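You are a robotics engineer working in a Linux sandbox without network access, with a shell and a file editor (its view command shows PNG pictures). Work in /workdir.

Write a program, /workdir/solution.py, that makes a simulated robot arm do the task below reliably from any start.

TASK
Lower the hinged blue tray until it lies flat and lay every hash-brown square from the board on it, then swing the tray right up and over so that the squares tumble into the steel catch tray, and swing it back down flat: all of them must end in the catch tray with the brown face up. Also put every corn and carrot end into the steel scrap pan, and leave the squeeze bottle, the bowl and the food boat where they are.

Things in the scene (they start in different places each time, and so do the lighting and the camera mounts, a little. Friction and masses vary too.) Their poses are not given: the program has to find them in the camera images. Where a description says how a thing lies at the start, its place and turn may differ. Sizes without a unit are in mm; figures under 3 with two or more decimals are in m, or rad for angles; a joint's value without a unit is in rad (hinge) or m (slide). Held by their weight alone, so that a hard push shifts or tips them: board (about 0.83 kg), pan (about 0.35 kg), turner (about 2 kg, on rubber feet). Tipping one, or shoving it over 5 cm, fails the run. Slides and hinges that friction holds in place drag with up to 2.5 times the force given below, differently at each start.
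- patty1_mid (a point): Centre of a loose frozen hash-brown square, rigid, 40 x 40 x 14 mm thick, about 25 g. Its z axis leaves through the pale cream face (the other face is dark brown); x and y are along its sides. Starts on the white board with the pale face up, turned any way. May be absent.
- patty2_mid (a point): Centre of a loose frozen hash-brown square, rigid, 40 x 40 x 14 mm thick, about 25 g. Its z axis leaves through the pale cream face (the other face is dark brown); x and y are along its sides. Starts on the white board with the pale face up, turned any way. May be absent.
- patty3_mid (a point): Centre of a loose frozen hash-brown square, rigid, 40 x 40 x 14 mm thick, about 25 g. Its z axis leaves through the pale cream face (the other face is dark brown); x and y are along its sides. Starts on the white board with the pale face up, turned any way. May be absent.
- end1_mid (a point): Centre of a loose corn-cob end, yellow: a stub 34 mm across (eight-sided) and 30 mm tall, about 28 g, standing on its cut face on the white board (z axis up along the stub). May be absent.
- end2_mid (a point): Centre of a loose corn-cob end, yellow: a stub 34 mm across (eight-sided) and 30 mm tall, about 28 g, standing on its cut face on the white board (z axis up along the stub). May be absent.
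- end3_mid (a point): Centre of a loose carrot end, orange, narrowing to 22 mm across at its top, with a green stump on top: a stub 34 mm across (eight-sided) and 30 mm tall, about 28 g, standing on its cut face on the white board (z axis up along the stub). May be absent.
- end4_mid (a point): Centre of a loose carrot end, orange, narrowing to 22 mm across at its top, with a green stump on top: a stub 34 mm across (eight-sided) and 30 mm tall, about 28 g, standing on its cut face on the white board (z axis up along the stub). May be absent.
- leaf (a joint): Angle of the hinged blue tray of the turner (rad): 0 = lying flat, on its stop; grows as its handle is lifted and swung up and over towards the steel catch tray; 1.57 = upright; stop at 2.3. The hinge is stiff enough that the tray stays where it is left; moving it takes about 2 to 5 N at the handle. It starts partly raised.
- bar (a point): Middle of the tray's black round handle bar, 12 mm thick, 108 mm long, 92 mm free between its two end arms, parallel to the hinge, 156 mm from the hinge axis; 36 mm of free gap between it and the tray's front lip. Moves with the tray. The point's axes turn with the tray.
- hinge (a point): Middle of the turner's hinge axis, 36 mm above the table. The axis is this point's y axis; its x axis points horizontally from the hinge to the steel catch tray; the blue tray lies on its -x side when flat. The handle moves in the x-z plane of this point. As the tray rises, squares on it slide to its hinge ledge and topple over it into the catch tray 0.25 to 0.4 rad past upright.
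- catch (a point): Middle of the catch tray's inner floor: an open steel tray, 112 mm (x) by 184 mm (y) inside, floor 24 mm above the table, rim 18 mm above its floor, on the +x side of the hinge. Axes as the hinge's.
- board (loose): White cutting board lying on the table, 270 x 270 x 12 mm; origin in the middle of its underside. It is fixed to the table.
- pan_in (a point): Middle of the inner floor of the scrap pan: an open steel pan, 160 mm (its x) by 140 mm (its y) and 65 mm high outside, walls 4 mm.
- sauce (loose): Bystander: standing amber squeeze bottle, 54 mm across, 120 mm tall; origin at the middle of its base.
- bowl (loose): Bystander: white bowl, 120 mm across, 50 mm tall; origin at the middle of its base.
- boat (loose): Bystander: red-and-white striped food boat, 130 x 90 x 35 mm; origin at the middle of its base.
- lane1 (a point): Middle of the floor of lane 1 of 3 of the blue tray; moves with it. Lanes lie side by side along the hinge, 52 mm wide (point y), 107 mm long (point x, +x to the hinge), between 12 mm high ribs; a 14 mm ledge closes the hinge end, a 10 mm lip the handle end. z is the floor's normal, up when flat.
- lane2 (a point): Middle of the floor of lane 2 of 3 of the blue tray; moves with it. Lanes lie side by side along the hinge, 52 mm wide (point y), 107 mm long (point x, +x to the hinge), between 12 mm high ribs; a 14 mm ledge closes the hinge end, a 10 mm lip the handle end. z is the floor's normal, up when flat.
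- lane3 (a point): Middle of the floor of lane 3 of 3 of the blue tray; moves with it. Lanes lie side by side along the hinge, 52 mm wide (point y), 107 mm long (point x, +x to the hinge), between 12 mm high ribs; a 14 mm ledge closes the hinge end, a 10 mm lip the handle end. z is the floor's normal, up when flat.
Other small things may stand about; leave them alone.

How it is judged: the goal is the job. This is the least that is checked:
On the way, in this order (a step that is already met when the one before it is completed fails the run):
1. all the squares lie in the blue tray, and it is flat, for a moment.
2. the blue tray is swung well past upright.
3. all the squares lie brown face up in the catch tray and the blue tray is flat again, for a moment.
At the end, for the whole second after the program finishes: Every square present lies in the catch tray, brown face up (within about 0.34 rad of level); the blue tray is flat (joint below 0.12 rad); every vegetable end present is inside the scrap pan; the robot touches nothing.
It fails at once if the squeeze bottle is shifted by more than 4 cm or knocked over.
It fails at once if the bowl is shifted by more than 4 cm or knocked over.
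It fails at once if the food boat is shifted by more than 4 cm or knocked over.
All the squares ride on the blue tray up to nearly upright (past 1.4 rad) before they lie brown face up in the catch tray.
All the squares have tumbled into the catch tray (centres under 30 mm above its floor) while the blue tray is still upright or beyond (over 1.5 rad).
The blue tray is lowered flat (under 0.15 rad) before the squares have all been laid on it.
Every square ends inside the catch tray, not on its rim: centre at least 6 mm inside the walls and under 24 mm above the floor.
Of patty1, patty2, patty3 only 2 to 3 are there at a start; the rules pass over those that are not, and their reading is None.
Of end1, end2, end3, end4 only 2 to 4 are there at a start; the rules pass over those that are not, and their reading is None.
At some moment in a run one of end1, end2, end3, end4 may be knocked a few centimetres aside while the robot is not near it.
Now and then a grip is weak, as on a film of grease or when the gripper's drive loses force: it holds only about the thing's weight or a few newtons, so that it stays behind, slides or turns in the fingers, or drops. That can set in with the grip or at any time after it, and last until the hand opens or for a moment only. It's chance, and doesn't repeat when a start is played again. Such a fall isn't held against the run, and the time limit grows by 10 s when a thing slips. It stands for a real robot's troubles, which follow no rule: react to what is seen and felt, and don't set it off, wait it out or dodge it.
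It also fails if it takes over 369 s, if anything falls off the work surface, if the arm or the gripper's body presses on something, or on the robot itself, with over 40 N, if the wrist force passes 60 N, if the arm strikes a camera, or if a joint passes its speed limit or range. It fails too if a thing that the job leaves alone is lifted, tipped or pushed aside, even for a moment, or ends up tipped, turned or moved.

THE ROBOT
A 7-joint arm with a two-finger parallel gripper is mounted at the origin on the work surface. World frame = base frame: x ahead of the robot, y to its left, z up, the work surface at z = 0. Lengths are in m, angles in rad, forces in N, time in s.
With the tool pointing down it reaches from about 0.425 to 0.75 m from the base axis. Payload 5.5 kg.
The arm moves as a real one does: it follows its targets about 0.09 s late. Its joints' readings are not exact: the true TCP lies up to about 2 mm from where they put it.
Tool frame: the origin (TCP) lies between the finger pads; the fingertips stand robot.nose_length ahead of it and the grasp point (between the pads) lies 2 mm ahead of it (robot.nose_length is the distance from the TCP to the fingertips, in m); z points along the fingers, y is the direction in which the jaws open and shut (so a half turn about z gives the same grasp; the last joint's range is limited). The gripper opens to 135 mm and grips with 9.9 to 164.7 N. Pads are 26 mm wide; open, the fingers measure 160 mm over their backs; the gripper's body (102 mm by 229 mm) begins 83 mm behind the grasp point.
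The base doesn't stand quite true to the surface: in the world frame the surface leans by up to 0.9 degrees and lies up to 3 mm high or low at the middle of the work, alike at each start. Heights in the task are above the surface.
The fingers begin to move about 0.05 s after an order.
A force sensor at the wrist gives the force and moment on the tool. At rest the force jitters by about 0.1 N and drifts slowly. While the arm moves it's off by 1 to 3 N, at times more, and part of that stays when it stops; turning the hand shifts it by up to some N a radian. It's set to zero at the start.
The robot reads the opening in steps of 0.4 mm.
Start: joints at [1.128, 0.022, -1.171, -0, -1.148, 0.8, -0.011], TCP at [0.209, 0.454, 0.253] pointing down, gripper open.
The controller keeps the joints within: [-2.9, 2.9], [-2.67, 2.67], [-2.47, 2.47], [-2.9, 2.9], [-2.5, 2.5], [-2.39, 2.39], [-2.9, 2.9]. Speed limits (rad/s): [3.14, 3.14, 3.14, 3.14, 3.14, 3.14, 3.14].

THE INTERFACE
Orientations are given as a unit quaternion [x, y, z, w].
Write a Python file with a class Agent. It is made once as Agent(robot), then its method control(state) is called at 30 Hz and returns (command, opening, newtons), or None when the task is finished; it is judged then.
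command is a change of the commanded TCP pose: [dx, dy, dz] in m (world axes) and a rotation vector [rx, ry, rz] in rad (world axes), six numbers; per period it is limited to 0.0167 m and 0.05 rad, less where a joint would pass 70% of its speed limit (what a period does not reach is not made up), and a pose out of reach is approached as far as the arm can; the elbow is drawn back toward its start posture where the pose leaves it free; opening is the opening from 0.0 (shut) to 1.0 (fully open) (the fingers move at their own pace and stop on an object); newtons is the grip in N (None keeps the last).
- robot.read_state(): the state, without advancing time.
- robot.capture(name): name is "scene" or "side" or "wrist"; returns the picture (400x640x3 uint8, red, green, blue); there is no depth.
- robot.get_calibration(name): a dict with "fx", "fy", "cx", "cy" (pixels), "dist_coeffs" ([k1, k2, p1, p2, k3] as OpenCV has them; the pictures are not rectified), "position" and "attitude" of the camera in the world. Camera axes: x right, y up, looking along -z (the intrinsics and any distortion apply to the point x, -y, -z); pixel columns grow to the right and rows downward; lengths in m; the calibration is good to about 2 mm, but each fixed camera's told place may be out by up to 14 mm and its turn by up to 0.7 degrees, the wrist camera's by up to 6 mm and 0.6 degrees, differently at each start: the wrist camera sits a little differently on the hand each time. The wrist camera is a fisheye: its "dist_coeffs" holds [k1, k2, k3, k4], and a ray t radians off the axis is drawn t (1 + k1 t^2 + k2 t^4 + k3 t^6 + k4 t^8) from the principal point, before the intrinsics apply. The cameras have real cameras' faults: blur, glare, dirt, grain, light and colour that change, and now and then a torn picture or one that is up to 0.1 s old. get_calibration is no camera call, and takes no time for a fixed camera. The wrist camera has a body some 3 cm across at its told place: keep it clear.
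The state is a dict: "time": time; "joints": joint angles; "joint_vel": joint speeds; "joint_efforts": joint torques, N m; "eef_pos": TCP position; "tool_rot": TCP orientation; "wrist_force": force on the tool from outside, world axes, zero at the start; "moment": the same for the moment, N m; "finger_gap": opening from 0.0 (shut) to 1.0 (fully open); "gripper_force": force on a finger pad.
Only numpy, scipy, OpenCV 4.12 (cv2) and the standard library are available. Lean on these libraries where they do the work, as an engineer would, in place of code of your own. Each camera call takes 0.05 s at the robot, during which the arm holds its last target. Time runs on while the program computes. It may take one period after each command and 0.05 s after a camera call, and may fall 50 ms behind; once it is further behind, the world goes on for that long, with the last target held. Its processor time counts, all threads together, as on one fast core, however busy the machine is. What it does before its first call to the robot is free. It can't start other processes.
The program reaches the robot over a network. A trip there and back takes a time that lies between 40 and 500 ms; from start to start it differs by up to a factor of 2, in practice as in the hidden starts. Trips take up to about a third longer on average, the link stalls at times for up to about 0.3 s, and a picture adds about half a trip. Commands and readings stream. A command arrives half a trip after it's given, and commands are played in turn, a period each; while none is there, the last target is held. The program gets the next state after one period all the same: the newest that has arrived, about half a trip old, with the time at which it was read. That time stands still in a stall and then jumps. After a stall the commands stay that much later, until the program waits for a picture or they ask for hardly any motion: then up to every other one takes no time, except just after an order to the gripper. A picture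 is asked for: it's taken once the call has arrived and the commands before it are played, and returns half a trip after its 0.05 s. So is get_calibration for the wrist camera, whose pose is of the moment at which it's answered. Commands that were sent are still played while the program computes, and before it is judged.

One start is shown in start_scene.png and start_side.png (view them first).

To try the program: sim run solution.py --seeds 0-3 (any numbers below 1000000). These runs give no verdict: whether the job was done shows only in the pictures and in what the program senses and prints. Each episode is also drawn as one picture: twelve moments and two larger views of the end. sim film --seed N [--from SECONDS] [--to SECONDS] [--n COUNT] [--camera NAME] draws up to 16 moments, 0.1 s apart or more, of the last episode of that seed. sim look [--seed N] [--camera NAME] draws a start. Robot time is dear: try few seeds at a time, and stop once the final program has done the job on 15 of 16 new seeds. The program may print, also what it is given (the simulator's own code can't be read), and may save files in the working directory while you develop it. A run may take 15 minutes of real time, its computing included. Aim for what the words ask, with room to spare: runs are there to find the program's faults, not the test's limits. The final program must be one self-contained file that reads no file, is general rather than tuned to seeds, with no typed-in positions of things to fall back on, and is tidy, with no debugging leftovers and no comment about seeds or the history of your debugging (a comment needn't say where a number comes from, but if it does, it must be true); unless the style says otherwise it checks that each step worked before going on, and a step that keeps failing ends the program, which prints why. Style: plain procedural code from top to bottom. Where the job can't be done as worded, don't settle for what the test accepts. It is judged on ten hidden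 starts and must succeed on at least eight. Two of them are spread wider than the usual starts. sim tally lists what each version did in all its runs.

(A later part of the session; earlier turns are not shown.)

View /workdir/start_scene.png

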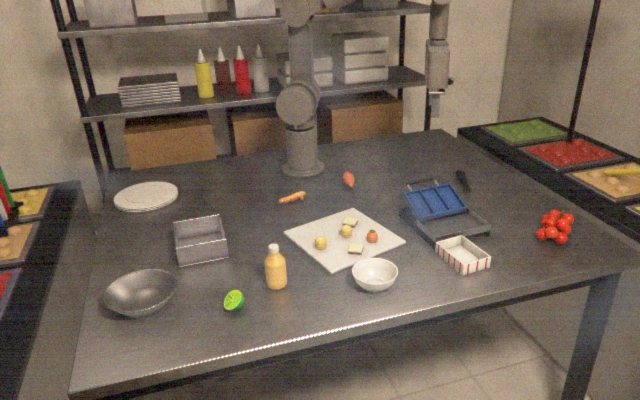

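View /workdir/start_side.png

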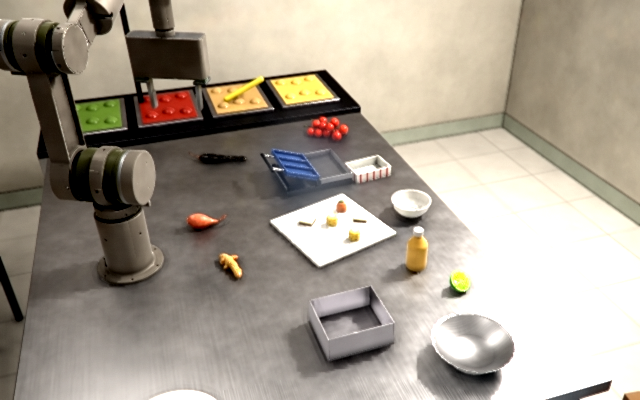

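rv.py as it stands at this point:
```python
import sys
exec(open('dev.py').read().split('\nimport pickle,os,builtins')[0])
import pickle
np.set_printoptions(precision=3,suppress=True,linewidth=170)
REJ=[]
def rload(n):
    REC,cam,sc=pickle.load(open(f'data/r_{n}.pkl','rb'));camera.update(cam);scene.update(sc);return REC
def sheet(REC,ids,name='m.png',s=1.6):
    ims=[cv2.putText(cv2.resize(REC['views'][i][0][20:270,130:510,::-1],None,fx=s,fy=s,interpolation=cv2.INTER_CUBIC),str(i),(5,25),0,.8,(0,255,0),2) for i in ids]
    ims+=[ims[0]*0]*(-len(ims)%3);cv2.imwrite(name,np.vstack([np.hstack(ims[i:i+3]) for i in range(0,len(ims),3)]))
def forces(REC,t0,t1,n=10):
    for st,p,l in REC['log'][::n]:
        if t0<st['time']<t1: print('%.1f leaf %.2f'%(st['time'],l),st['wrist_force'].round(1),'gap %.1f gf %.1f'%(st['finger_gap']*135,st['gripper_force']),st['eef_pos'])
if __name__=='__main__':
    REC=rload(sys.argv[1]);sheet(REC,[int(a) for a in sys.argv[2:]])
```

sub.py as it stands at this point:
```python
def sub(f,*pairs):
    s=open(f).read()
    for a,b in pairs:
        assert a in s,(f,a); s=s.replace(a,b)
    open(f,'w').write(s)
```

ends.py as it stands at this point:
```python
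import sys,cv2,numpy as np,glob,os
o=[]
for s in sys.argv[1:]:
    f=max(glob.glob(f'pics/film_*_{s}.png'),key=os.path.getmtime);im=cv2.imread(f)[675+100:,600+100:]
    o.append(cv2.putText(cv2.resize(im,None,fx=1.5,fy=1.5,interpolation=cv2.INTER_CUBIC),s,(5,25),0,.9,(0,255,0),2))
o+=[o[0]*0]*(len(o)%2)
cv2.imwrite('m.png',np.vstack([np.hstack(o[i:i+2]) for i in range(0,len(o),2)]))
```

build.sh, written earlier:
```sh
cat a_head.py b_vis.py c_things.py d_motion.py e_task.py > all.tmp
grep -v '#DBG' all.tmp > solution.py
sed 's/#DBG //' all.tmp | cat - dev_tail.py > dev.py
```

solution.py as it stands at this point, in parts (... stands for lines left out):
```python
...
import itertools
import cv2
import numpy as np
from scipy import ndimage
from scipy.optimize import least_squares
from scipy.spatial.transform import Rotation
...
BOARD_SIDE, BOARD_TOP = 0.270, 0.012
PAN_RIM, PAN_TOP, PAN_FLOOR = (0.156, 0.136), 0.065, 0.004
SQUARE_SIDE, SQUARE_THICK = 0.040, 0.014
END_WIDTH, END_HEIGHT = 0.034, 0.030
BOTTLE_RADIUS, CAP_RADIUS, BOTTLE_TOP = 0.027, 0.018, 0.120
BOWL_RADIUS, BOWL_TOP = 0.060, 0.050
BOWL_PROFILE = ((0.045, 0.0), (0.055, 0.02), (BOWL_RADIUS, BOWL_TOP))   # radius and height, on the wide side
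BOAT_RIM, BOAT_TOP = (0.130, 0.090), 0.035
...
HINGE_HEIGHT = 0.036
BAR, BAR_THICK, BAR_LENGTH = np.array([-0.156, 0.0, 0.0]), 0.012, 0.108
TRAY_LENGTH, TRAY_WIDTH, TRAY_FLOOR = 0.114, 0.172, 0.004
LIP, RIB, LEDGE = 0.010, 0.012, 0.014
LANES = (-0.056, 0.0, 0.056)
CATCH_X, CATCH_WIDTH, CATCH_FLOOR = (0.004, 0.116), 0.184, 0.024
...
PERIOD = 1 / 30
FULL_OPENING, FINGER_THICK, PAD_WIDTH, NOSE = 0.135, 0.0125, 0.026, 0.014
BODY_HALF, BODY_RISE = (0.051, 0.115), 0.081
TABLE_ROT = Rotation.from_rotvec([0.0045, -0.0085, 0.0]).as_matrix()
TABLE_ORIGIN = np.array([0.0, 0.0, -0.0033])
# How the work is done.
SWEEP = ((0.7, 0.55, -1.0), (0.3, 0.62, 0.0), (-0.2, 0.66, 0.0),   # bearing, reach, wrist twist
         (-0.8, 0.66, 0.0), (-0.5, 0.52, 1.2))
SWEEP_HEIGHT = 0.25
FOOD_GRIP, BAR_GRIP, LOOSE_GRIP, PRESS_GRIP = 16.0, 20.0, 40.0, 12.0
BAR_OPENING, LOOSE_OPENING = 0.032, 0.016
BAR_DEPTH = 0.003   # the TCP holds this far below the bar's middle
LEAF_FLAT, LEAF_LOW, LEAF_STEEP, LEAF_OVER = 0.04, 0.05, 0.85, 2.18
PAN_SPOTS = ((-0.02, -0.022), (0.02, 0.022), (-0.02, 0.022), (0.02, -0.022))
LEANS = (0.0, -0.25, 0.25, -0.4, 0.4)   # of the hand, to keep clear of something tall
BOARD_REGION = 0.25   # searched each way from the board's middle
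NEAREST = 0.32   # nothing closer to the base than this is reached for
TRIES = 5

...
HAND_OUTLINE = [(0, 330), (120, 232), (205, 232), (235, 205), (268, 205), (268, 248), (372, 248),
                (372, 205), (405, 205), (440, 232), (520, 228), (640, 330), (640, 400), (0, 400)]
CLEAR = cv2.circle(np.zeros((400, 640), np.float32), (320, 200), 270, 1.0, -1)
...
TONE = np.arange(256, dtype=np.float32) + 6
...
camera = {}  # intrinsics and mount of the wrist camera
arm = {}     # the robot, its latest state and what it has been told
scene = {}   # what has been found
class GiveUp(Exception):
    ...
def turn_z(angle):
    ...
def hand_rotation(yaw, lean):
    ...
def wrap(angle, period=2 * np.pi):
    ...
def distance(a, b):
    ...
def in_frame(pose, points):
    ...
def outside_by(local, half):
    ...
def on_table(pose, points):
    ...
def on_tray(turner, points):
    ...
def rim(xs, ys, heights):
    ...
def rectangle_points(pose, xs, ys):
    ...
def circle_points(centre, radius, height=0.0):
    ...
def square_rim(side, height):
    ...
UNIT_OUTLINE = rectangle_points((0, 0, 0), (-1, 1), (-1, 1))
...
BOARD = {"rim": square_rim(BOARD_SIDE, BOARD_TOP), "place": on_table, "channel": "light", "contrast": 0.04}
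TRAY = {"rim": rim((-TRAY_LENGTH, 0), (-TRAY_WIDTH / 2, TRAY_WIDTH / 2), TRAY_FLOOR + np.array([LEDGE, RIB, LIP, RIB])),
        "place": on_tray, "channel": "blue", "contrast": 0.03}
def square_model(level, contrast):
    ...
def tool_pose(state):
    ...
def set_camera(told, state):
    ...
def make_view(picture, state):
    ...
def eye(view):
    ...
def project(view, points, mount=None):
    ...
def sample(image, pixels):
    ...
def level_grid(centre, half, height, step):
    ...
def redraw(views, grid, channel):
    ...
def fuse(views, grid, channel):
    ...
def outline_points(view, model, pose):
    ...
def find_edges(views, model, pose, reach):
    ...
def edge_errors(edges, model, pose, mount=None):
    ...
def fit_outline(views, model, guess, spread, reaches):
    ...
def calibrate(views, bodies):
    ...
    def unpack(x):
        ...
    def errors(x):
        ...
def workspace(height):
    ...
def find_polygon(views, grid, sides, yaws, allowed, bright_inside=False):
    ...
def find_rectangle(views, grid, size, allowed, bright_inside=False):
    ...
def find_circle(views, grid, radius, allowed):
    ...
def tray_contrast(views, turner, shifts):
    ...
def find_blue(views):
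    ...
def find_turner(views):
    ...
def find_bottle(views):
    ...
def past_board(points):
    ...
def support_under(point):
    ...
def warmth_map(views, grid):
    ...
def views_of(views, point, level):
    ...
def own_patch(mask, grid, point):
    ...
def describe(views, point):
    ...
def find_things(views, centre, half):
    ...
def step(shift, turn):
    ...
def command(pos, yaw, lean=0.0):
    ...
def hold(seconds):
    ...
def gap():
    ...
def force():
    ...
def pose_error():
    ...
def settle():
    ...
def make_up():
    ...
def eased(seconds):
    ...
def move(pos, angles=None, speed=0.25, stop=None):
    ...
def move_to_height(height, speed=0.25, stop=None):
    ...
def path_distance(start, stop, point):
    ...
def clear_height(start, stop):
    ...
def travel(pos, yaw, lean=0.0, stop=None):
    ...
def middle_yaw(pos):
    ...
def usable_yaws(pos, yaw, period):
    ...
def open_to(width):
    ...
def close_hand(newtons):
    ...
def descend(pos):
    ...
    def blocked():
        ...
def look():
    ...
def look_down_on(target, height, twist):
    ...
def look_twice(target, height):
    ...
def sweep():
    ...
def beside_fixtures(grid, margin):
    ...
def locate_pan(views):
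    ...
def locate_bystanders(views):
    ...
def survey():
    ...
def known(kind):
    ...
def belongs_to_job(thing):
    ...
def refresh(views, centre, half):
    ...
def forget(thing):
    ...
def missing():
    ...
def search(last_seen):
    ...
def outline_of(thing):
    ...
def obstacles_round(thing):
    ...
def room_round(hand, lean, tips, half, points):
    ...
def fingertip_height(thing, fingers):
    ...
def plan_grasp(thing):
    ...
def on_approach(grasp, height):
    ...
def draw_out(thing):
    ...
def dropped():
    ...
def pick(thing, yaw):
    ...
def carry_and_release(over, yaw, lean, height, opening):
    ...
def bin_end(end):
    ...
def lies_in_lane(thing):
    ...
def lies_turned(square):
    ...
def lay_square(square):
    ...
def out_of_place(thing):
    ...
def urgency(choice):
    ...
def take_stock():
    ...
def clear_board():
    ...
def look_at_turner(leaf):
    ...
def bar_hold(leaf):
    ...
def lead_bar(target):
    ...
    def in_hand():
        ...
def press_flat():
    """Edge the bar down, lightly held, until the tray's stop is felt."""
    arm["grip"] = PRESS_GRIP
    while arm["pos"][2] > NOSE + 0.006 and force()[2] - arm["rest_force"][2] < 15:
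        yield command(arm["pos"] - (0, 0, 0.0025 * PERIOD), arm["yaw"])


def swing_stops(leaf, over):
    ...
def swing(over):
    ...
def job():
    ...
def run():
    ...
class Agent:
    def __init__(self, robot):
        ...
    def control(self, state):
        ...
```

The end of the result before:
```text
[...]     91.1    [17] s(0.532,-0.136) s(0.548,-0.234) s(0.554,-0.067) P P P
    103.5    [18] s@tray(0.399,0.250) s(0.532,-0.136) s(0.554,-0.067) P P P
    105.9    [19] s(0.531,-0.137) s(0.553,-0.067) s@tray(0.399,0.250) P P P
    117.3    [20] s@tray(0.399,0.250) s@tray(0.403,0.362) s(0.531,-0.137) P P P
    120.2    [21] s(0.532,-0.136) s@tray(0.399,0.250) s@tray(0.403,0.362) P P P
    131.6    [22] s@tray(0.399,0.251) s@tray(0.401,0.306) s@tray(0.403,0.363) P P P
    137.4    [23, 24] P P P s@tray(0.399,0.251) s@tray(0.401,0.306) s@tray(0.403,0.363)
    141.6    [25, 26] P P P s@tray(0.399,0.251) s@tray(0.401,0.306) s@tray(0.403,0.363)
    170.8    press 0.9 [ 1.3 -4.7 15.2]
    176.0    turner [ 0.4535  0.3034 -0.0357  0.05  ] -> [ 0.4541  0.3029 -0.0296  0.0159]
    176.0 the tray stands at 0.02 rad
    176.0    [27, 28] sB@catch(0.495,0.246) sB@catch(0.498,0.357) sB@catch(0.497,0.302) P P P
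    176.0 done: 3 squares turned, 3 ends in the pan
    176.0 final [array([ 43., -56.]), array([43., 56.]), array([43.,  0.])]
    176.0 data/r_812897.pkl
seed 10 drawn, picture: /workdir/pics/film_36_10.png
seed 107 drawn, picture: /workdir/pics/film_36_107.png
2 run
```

```bash
cd /workdir; python3 -c "
from rv import *
R=rload(836911);forces(R,180,190.5,7);print();forces(R,99,104,10)
V=[make_view(*v) for v in R['views']]
for ids in ((21,22,24),(29,33,34,35,36,30)):
  vs=[V[i] for i in ids];g=level_grid(scene['bowl'],(.1,.1),.05,.001);print(find_circle(vs,g,.058,True))
print(scene['bowl'])
"; sim film --seed 107 --from 99 --to 104 --n 6 --camera wrist
```

```text
180.1 leaf 2.13 [-1.1 -1.4 -0.8] gap 15.9 gf 0.8 [0.543 0.294 0.164]
180.3 leaf 2.07 [ 0.5  0.4 -0.5] gap 15.9 gf 0.0 [0.541 0.293 0.165]
180.5 leaf 2.01 [ 4.7 -4.1 -1. ] gap 15.9 gf 2.2 [0.535 0.294 0.171]
180.8 leaf 1.93 [ 4.3 -2.4 -2.1] gap 15.9 gf 1.8 [0.526 0.294 0.175]
181.0 leaf 1.84 [ 3.5 -3.2 -3.4] gap 15.9 gf 2.0 [0.514 0.295 0.18 ]
181.2 leaf 1.74 [ 3.9 -1.  -3.2] gap 15.9 gf 1.7 [0.503 0.297 0.184]
181.5 leaf 1.64 [ 4.3  0.1 -3.2] gap 15.9 gf 1.7 [0.488 0.298 0.188]
181.7 leaf 1.53 [ 4.4  0.5 -3.3] gap 15.9 gf 1.8 [0.472 0.299 0.19 ]
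181.9 leaf 1.42 [ 4.7  1.1 -3.9] gap 15.9 gf 1.9 [0.457 0.299 0.192]
182.2 leaf 1.32 [ 4.9  0.  -3.8] gap 15.9 gf 2.1 [0.44  0.3   0.191]
182.4 leaf 1.22 [ 5.8 -0.  -4. ] gap 15.9 gf 2.4 [0.424 0.301 0.188]
182.6 leaf 1.13 [ 6.2 -0.7 -5.4] gap 15.9 gf 2.8 [0.409 0.302 0.184]
182.9 leaf 1.05 [ 6.  -0.3 -4.7] gap 15.9 gf 2.8 [0.395 0.303 0.179]
183.1 leaf 0.98 [ 5.8 -0.4 -3.9] gap 15.9 gf 2.9 [0.382 0.304 0.173]
183.3 leaf 0.92 [ 6.9 -0.2 -3.5] gap 15.9 gf 3.0 [0.372 0.304 0.167]
183.6 leaf 0.88 [ 6.6 -0.4 -3. ] gap 15.9 gf 3.1 [0.363 0.305 0.162]
183.8 leaf 0.85 [ 6.8 -0.4 -2.8] gap 15.9 gf 3.1 [0.357 0.305 0.157]
184.0 leaf 0.85 [ 6.9 -0.6 -2.8] gap 15.9 gf 3.1 [0.353 0.305 0.154]
184.2 leaf 0.85 [ 6.9 -0.2 -2.6] gap 15.9 gf 3.2 [0.352 0.306 0.152]
184.5 leaf 0.85 [ 7.   0.2 -2.6] gap 15.9 gf 3.2 [0.352 0.306 0.152]
184.7 leaf 0.85 [ 1.4 -0.2  2.1] gap 11.6 gf 20.0 [0.351 0.305 0.152]
185.0 leaf 0.85 [ 1.4 -0.1  2. ] gap 11.6 gf 20.0 [0.351 0.305 0.152]
185.2 leaf 0.82 [ 1.4 -0.1  2. ] gap 11.6 gf 20.0 [0.351 0.305 0.152]
185.4 leaf 0.77 [3.6 5.  1.8] gap 11.6 gf 20.0 [0.35  0.305 0.151]
185.7 leaf 0.70 [5.5 0.1 0.6] gap 11.6 gf 20.0 [0.345 0.305 0.146]
185.9 leaf 0.62 [ 5.8 -3.3  0. ] gap 11.6 gf 20.0 [0.34  0.305 0.14 ]
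186.1 leaf 0.53 [ 5.5 -3.3  0.1] gap 11.6 gf 20.0 [0.333 0.306 0.131]
186.4 leaf 0.43 [ 7.1 -2.2  0.4] gap 11.6 gf 20.0 [0.327 0.307 0.123]
186.6 leaf 0.33 [8.3 0.1 0.6] gap 11.6 gf 20.0 [0.319 0.308 0.111]
186.8 leaf 0.25 [7.9 1.8 0.9] gap 11.6 gf 20.0 [0.312 0.307 0.098]
187.1 leaf 0.17 [ 8.  -0.2  1.7] gap 11.6 gf 20.0 [0.306 0.307 0.083]
187.3 leaf 0.11 [ 8.7 -0.9  2.7] gap 11.6 gf 20.0 [0.302 0.307 0.07 ]
187.5 leaf 0.06 [ 8.7 -1.3  2.6] gap 11.6 gf 20.0 [0.301 0.308 0.06 ]
187.8 leaf 0.05 [ 7.9 -2.7  3.2] gap 11.6 gf 20.0 [0.3   0.308 0.052]
188.0 leaf 0.05 [ 5.3 -5.  16.7] gap 11.6 gf 20.0 [0.299 0.308 0.048]
188.2 leaf 0.05 [ 2.3 -8.9 34.8] gap 11.6 gf 20.0 [0.299 0.308 0.047]
188.5 leaf 0.05 [ 1.1 -9.8 37.3] gap 11.6 gf 20.0 [0.299 0.308 0.047]
188.7 leaf 0.05 [ -0.2 -10.7  40. ] gap 11.6 gf 20.0 [0.299 0.309 0.047]
188.9 leaf 0.05 [-0.7 -9.6 37.8] gap 11.6 gf 20.0 [0.299 0.309 0.047]
189.2 leaf 0.05 [-1.6 -9.9 39. ] gap 11.6 gf 20.0 [0.299 0.309 0.047]
189.4 leaf 0.05 [ -2.2 -11.   41.1] gap 11.6 gf 20.0 [0.299 0.309 0.047]
189.6 leaf 0.05 [-2.1 -9.2 36.8] gap 11.6 gf 20.0 [0.3   0.309 0.047]
189.9 leaf 0.05 [ 0.1 -0.2  0.6] gap 30.4 gf 0.0 [0.299 0.309 0.045]
190.1 leaf 0.05 [ 0.8  0.4 -0.2] gap 31.8 gf 0.0 [0.298 0.309 0.043]
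190.3 leaf 0.05 [ 1.3  0.7 -1.9] gap 32.2 gf 0.0 [0.3   0.31  0.045]

99.2 leaf 0.02 [-0.4  0.5  0.4] gap 48.1 gf 0.0 [0.682 0.013 0.062]
99.6 leaf 0.02 [ 0.2  0.7 -0.2] gap 48.1 gf 0.0 [0.683 0.015 0.052]
99.9 leaf 0.02 [ 0.5  0.4 -0.7] gap 48.1 gf 0.0 [0.682 0.019 0.039]
100.2 leaf 0.02 [ 0.3  0.5 -0.5] gap 48.1 gf 0.0 [0.681 0.021 0.029]
100.6 leaf 0.02 [ 0.3  0.3 -0.1] gap 48.1 gf 0.0 [0.681 0.021 0.025]
100.9 leaf 0.02 [0.4 0.4 0.7] gap 36.5 gf 16.0 [0.681 0.021 0.025]
101.2 leaf 0.02 [-0.2 -0.   3.6] gap 36.5 gf 16.0 [0.682 0.021 0.025]
101.6 leaf 0.02 [-0.2 -0.  -0.9] gap 36.5 gf 16.0 [0.683 0.021 0.025]
101.9 leaf 0.02 [ 0.3 -0.2  0. ] gap 36.5 gf 16.0 [0.688 0.008 0.041]
102.2 leaf 0.02 [-0.2  0.4 -0.8] gap 36.5 gf 16.0 [ 0.69  -0.     0.061]
102.6 leaf 0.02 [0.3 0.2 0.8] gap 36.5 gf 16.0 [ 0.694 -0.014  0.108]
102.9 leaf 0.02 [-0.1  0.8  0.9] gap 36.5 gf 16.0 [ 0.688 -0.021  0.122]
103.2 leaf 0.02 [0.7 0.3 0.7] gap 36.5 gf 16.0 [ 0.656 -0.074  0.119]
103.6 leaf 0.02 [-3.1 -4.5 -0.2] gap 36.5 gf 16.0 [ 0.604 -0.162  0.115]
103.9 leaf 0.02 [ 0.3  0.1 -0.7] gap 36.5 gf 16.0 [ 0.573 -0.214  0.111]
(array([0.646, 0.097, 0.   ]), np.float32(0.57541937))
(array([0.646, 0.093, 0.   ]), np.float32(0.6513924))
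[0.646 0.094 0.   ]
picture: /workdir/pics/part_1_107.png
```

```bash
cd /workdir; python3 - <<'E'
from sub import sub
sub('a_head.py',("0.04, 0.05, 0.85","0.04, 0.11, 0.85"))
sub('e_task.py',('''    arm["grip"] = PRESS_GRIP
''','''    arm["grip"], leaf = PRESS_GRIP, LEAF_LOW
'''),('''        yield command(arm["pos"] - (0, 0, 0.0025 * PERIOD), arm["yaw"])''','''        leaf -= 0.018 * PERIOD
        yield command(bar_hold(leaf), arm["yaw"])'''))
E
sh build.sh; sed -n '/^def find_blue/,/^def look_twice/p' solution.py | head -420; sim run solution.py --seeds 200-207; python3 ends.py 200 201 202 203 204 205 206 207
```

View /workdir/m.png

```text
def find_blue(views):
    """Middle and short axis of the largest blue patch."""
    grid = workspace(0.07)
    blue = cv2.GaussianBlur(np.clip(-fuse(views, grid, "yellow"), 0, 0.4), (0, 0), 2)
    _, labels, stats, _ = cv2.connectedComponentsWithStats((blue >= 0.5 * blue.max()).astype(np.uint8))
    cells = grid[labels == 1 + stats[1:, cv2.CC_STAT_AREA].argmax()][:, :2]
    return cells.mean(0), np.linalg.eigh(np.cov(cells.T))[1][:, 0]


def find_turner(views):
    """Pose of the turner, and the share of the tray's rim that fits."""
    centre, short_axis = find_blue(views)
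    near = sorted(views, key=lambda view: distance(eye(view), centre))[:5]
    shifts = level_grid((0, 0), (0.04, 0.04), 0.0, 0.007).reshape(-1, 1, 3)
    guesses = []
    for axis in (short_axis, -short_axis):
        for leaf in np.arange(0.15, 1.3, 0.15):
            pose = np.array([*(centre + axis * TRAY_LENGTH / 2 * np.cos(leaf)), np.arctan2(axis[1], axis[0]), leaf])
            scores = tray_contrast(near, pose, shifts)
            pose[:2] += shifts[scores.argmax(), 0, :2]
            guesses.append((scores.max(), pose))
    guesses.sort(key=lambda guess: -guess[0])
    fits = [fit_outline(near, TRAY, pose, (0.02, 0.02, 0.2, 0.3), (10, 6, 3)) for _, pose in guesses[:6]]
    return max(fits, key=lambda fit: fit[1] - (fit[0][3] < 0.05))


def find_bottle(views):
    """The middle of the patch that is amber at all heights of the bottle's body."""
    amber = np.min([fuse(views, workspace(height), "yellow") for height in (0.005, 0.04, 0.075)], 0)
    amber[fuse(views, workspace(0.04), "red") > 0.6 * fuse(views, workspace(0.04), "yellow")] = 0
    amber = cv2.GaussianBlur(np.clip(amber, 0, 0.8).astype(np.float32), (0, 0), 3)
    rough = workspace(0.0)[np.unravel_index(amber.argmax(), amber.shape)]

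    hull = np.inf
    for height in (0.003, 0.04, 0.088):
        grid = level_grid(rough, (0.06, 0.06), height, 0.002)
        for image, weight in redraw(views, grid, "yellow"):
            hull = np.minimum(hull, np.where(weight > 0.1, image, np.inf))
    inside = np.isfinite(hull) & (hull > 0.5 * amber.max())
    return grid[inside].mean(0) if inside.sum() > 100 else rough


# ---------------------------------------------------------------- finding squares and ends

def past_board(points):
    """How far points lie beyond the board's edge; negative on the board."""
    return outside_by(in_frame(scene["board"], points), BOARD_SIDE / 2)


def support_under(point):
    """Name and height of what a thing at this place rests on."""
    x, y = in_frame(scene["turner"], point)
    if -TRAY_LENGTH < x < 0 and abs(y) < TRAY_WIDTH / 2:
        return "tray", HINGE_HEIGHT + TRAY_FLOOR - x * np.sin(scene["turner"][3])
    if 0 <= x < CATCH_X[1] and abs(y) < CATCH_WIDTH / 2:
        return "catch", CATCH_FLOOR
    if outside_by(in_frame(scene["pan"], point), np.divide(PAN_RIM, 2)) < 0:
        return "pan", PAN_FLOOR
    if past_board(point) < 0:
        return "board", BOARD_TOP
    return "table", 0.0


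def warmth_map(views, grid):
    """Warmth of colour above the surroundings, for patches up to about 6 cm across, on a 2 mm grid."""
    warmth = cv2.GaussianBlur(np.maximum(fuse(views, grid, "warm"), -0.12), (0, 0), 1.0)
    return cv2.morphologyEx(warmth, cv2.MORPH_TOPHAT, np.ones((35, 35), np.uint8))


def views_of(views, point, level):
    """The views in which the hand hides no part of a thing at this place."""
    border = on_table((*point[:2], 0), square_rim(0.05, level + SQUARE_THICK)[:, 0])
    return [view for view in views if sample(CLEAR, project(view, border)).min() > 0.99]


def own_patch(mask, grid, point):
    """The part of a mask that belongs to the lump nearest a point, where lumps touch."""
    mask = ndimage.binary_fill_holes(mask)
    depth = cv2.GaussianBlur(ndimage.distance_transform_edt(mask), (0, 0), 0.8)
    peaks = []
    for index in np.argwhere((depth == ndimage.maximum_filter(depth, 7)) & (depth > 4)):
        if all(distance(grid[tuple(index)], peak) > 0.026 for peak in peaks):
            peaks.append(grid[tuple(index)])
    if not peaks:
        return np.zeros_like(mask)
    nearest = np.argmin([distance(grid, peak) for peak in peaks], 0)
    return mask & (nearest == distance(peaks, point).argmin())


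def describe(views, point):
    """The square or end that lies at about this place, or None."""
    support, level = support_under(point)
    views = views_of(views, point, level)
    if not views:
        return None
    grid = level_grid(point, (0.064, 0.064), level + SQUARE_THICK, 0.002)
    warmth = warmth_map(views, grid)
    radius = distance(grid, point)
    ground = np.percentile(warmth[(radius > 0.03) & (radius < 0.04)], 50)
    strength = np.percentile(warmth[radius < 0.016], 65) - ground
    if strength < 0.025:
        return None
    coloured = warmth > ground + 0.4 * strength
    patch = own_patch(coloured, grid, point)
    if not patch[radius < 0.016].any():
        return None
    for _ in range(3):
        point = grid[patch & (radius < 0.028)].mean(0)
        radius = distance(grid, point)
    colour, redness = (np.median(fuse(views, grid, channel)[radius < 0.016]) for channel in ("warm", "red"))
    if min(colour, strength) < (0.025 if support == "board" else 0.07) or redness < -0.1:
        return None
    spill = patch[(radius > 0.030) & (radius < 0.036)].mean()
    offsets = (grid - point)[patch & (radius < 0.03)]
    size = 0.002 * np.sqrt(len(offsets))
    slope = np.hypot(*np.gradient(warmth))[patch & ~ndimage.binary_erosion(patch)]
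    sharpness = np.median(slope) / strength
    thing = {"support": support, "level": level, "strength": strength, "alone": not coloured[(radius > 0.028) & (radius < 0.04)].any()}

    # The fourth angular moment of a square patch points along its diagonals.
    yaw = np.angle(-np.sum((offsets[:, 0] + 1j * offsets[:, 1]) ** 4)) / 4
    pose, share = fit_outline(views, square_model(level, 0.15 * strength), (*point[:2], yaw), (0.01, 0.01, 0.5), (5, 3))
    local = np.abs(in_frame(pose, grid))
    corners = patch[(local.min(-1) > 0.0135) & (local.max(-1) < 0.0185)].mean()
    if share > 0.6 and corners > 0.65 and size > 0.035 and spill < (0.25 if strength > 0.12 else 0.12):
        return dict(thing, kind="square", pose=pose, brown_up=redness > 0.12)
    # Reflections in the steel are as large and as coloured as an end, but their edges are soft.
    if strength > 0.19 and sharpness > 0.155 and spill < 0.2 and 0.023 < size < (0.04 if colour > 0.27 else 0.036):
        return dict(thing, kind="end", pose=np.array([*point[:2], 0.0]))
    return None


def find_things(views, centre, half):
    """The squares and ends within half (metres, each way) of a centre."""
    grid = level_grid(centre, (half + 0.04,) * 2, support_under(centre)[1] + SQUARE_THICK, 0.002)
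    disc = cv2.getStructuringElement(cv2.MORPH_ELLIPSE, (11, 11))
    response = cv2.GaussianBlur(cv2.erode(warmth_map(views, grid), disc), (0, 0), 1.5)
    response[np.abs(grid[..., :2] - centre[:2]).max(-1) > half] = 0
    things = []
    for _ in range(40):
        index = np.unravel_index(response.argmax(), response.shape)
        if response[index] < 0.025:
            break
        thing = describe(views, grid[index])
        response[distance(grid, grid[index]) < 0.022] = 0
        if thing and all(distance(thing["pose"], other["pose"]) > 0.024 for other in things):
            things.append(thing)
    return things


# ---------------------------------------------------------------- moving

def step(shift, turn):
    """One period's command for a shift and a rotation vector in the table frame."""
    return np.r_[TABLE_ROT @ shift, TABLE_ROT @ turn], arm["opening"] / FULL_OPENING, arm["grip"]


def command(pos, yaw, lean=0.0):
    """One period's command to a new target pose."""
    shift = pos - arm["pos"]
    turn = (hand_rotation(yaw, lean) * hand_rotation(arm["yaw"], arm["lean"]).inv()).as_rotvec()
    arm.update(pos=np.array(pos, float), yaw=yaw, lean=lean)
    return step(shift, turn)


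def hold(seconds):
    for _ in range(round(seconds / PERIOD)):
        yield step(np.zeros(3), np.zeros(3))


def gap():
    return arm["state"]["finger_gap"] * FULL_OPENING


def force():
    return arm["state"]["wrist_force"] @ TABLE_ROT


def pose_error():
    """What is left to the commanded pose: shift and rotation vector."""
    pos, rot = tool_pose(arm["state"])
    return arm["pos"] - pos, (hand_rotation(arm["yaw"], arm["lean"]) * Rotation.from_matrix(rot.T)).as_rotvec()


def settle():
    """Wait until the readings show the arm at rest at its target; False if it stops elsewhere."""
    started, still = arm["state"]["time"], 0
    while still < 3:
        yield from hold(PERIOD)
        shift, turn = pose_error()
        arrived = np.linalg.norm(shift) < 0.002 and np.linalg.norm(turn) < 0.01
        waited = arm["state"]["time"] - started
        resting = np.abs(arm["state"]["joint_vel"]).max() < 0.015 or waited > 3
        still = still + 1 if resting and (arrived or waited > 1.5) else 0
    return arrived


def make_up():
    """Settle in free space and make up whatever the controller has clipped from the commands."""
    for _ in range(3):
        if (yield from settle()):
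            return
        shift, turn = pose_error()
        periods = 6 + int(np.linalg.norm(shift) / 0.004 + np.linalg.norm(turn) / 0.02)
        for _ in range(periods):
            yield step(shift / periods, turn / periods)
    raise GiveUp(f"the arm does not reach {np.round(arm['pos'], 3)}")


def eased(seconds):
    """Fractions of the way for each period of a smooth move."""
    u = np.linspace(0, 1, max(round(seconds / PERIOD), 6) + 1)[1:]
    return u * u * (3 - 2 * u)


def move(pos, angles=None, speed=0.25, stop=None):
    """Straight move at a mean speed, turning to (yaw, lean) if given; False if stop() cut it short."""
    start, start_angles = arm["pos"], np.array([arm["yaw"], arm["lean"]])
    way, turn = pos - start, np.zeros(2) if angles is None else angles - start_angles
    length = np.linalg.norm(way)
    wrist_turn = turn[0] - (middle_yaw(pos) - middle_yaw(start))
    for part in eased(max(length / speed, 2.6 * np.sqrt(length), np.linalg.norm(turn * (1, 3)) / 0.9, abs(wrist_turn) / 1.2)):
        if stop and stop():
            return False
        yield command(start + part * way, *(start_angles + part * turn))
    return True


def move_to_height(height, speed=0.25, stop=None):
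    return (yield from move((*arm["pos"][:2], height), speed=speed, stop=stop))


def path_distance(start, stop, point):
    return distance(np.linspace(start[:2], stop[:2], 40), point).min()


def clear_height(start, stop):
    """TCP height at which the fingers pass over everything between two places."""
    height = PAN_TOP + NOSE + 0.02
    if path_distance(start, stop, scene["bottle"]) < 0.15:
        height = BOTTLE_TOP + NOSE + 0.025
    bar = on_tray(scene["turner"], BAR)
    if min(path_distance(start, stop, point) for point in (bar, scene["turner"])) < 0.22:
        height = max(height, bar[2] + NOSE + 0.035)
    return height


def travel(pos, yaw, lean=0.0, stop=None):
    """Go to a pose by a route that keeps the fingers above everything on the way."""
    height = clear_height(arm["pos"], pos)
    if arm["pos"][2] < height - 0.002 and not (yield from move_to_height(height, stop=stop)):
        return False
    if not (yield from move((*pos[:2], max(height, pos[2])), (yaw, lean), stop=stop)):
        return False
    return pos[2] >= height or (yield from move(pos, stop=stop))


def middle_yaw(pos):
    """Tool yaw at which the last joint is in the middle of its range."""
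    return np.arctan2(pos[1], pos[0]) - np.pi


def usable_yaws(pos, yaw, period):
    """All yaws yaw + k * period that the last joint allows at this place, nearest first."""
    yaws = middle_yaw(pos) + wrap(yaw - middle_yaw(pos), period) + period * np.arange(-24, 25)
    return sorted(yaws[np.abs(yaws - middle_yaw(pos)) < 2.4], key=lambda other: abs(other - arm["yaw"]))


def open_to(width):
    arm["opening"] = width
    started = arm["state"]["time"]
    while abs(gap() - width) > 0.003 and arm["state"]["time"] - started < 3:
        yield from hold(PERIOD)


def close_hand(newtons):
    """Close until the fingers stop; returns the width held."""
    arm["opening"], arm["grip"] = 0.0, newtons
    before, started = gap(), arm["state"]["time"]
    width, since = before, started
    while arm["state"]["time"] - started < 3:
        yield from hold(PERIOD)
        if abs(gap() - width) > 0.0006:
            width, since = gap(), arm["state"]["time"]
        elif width < before - 0.002 and arm["state"]["time"] - since > 0.25:
            break
    return gap()


def descend(pos):
    """Come down in a straight line, slowly at the end; False if something is in the way."""
    yield from make_up()
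    before = force()[2]

    def blocked():
        return force()[2] - before > 8

    back = arm["pos"] - pos
    clear = back[2] < 0.04 or (yield from move(pos + back * 0.035 / back[2], stop=blocked))
    clear = clear and (yield from move(pos, speed=0.03, stop=blocked))
    started = arm["state"]["time"]
    while clear and pose_error()[0][2] < -0.0015 and arm["state"]["time"] - started < 1.5:
        yield from hold(PERIOD)
        clear = not blocked()
    if not clear:
        yield from move_to_height(tool_pose(arm["state"])[0][2] + 0.002)
    yield from settle()
    return clear


def look():
    """A wrist picture, taken at rest with the hand open."""
    yield from open_to(FULL_OPENING)
    yield from make_up()
    yield from hold(0.1)
    state = arm["state"]
    return make_view(arm["robot"].capture("wrist"), state)


def look_down_on(target, height, twist):
    """Picture with the camera above a target, the last joint twisted by about so much."""
    yaw = middle_yaw(target) + np.clip(twist, -2.2, 2.2)
    pos = np.array([*target[:2], height]) - turn_z(yaw)[:, 0] * camera["told"][0][0] * 1.25
    reach = np.linalg.norm(pos[:2])
    pos[:2] *= np.clip(reach, 0.39, 0.75) / reach
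    pos[2] = max(height, clear_height(pos, pos))
    if arm["pos"][2] >= clear_height(arm["pos"], pos) - 0.002:
        arm["opening"] = FULL_OPENING
    yield from travel(pos, yaw)
    return (yield from look())


def look_twice(target, height):
seed 200: ran (184.42 s, 1.14 s of it while the program computed)
  peaks (forces smoothed over 0.04 s; joint_speed as a share of its limit): {'wrist_N': 24.09, 'joint_speed': 0.55}
  printed:
    found {'square': 3, 'end': 3}
    the tray stands at 0.01 rad
    the tray stands at 0.00 rad
    done: 3 squares turned, 3 ends in the pan
seed 201: ran (181.97 s, 1.63 s of it while the program computed)
  peaks (forces smoothed over 0.04 s; joint_speed as a share of its limit): {'wrist_N': 26.68, 'joint_speed': 0.49}
  printed:
    found {'square': 3, 'end': 2}
    the tray stands at 0.02 rad
    a square fell from the hand
    the tray stands at 0.00 rad
    done: 3 squares turned, 2 ends in the pan
seed 202: ran (164.29 s, 1.44 s of it while the program computed)
  peaks (forces smoothed over 0.04 s; joint_speed as a share of its limit): {'wrist_N': 21.59, 'joint_speed': 0.56}
  printed:
    found {'square': 2, 'end': 3}
    the tray stands at -0.01 rad
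    the tray stands at -0.01 rad
    done: 2 squares turned, 3 ends in the pan
seed 203: ran (179.41 s, 1.27 s of it while the program computed)
  peaks (forces smoothed over 0.04 s; joint_speed as a share of its limit): {'wrist_N': 24.83, 'joint_speed': 0.57}
  printed:
    found {'square': 2, 'end': 4}
    the tray stands at 0.01 rad
    the tray stands at 0.01 rad
    done: 2 squares turned, 4 ends in the pan
seed 204: ran (167.95 s, 1.06 s of it while the program computed)
  peaks (forces smoothed over 0.04 s; joint_speed as a share of its limit): {'wrist_N': 21.71, 'joint_speed': 0.58}
  printed:
    found {'square': 3, 'end': 2}
    the tray stands at -0.01 rad
    the end is not where it was
    the tray stands at -0.01 rad
    done: 3 squares turned, 2 ends in the pan
seed 205: ran (190.37 s, 1.27 s of it while the program computed)
  peaks (forces smoothed over 0.04 s; joint_speed as a share of its limit): {'wrist_N': 22.95, 'joint_speed': 0.54}
  printed:
    found {'square': 3, 'end': 3}
    the tray stands at -0.00 rad
    the tray stands at -0.00 rad
    done: 3 squares turned, 3 ends in the pan
seed 206: ran (178.4 s, 1.41 s of it while the program computed)
  peaks (forces smoothed over 0.04 s; joint_speed as a share of its limit): {'wrist_N': 22.54, 'joint_speed': 0.58}
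  printed:
    found {'square': 2, 'end': 4}
    the tray stands at 0.01 rad
    the tray stands at 0.01 rad
    done: 2 squares turned, 4 ends in the pan
seed 207: ran (206.76 s, 1.27 s of it while the program computed)
  peaks (forces smoothed over 0.04 s; joint_speed as a share of its limit): {'wrist_N': 25.85, 'joint_speed': 0.58}
  printed:
    found {'square': 3, 'end': 4}
    the tray stands at -0.02 rad
    the end is not where it was
    the tray stands at -0.02 rad
    done: 3 squares turned, 4 ends in the pan
seed 200 drawn, picture: /workdir/pics/film_44_200.png
seed 201 drawn, picture: /workdir/pics/film_44_201.png
seed 202 drawn, picture: /workdir/pics/film_44_202.png
seed 203 drawn, picture: /workdir/pics/film_44_203.png
seed 204 drawn, picture: /workdir/pics/film_44_204.png
seed 205 drawn, picture: /workdir/pics/film_44_205.png
seed 206 drawn, picture: /workdir/pics/film_44_206.png
seed 207 drawn, picture: /workdir/pics/film_44_207.png
8 run
```

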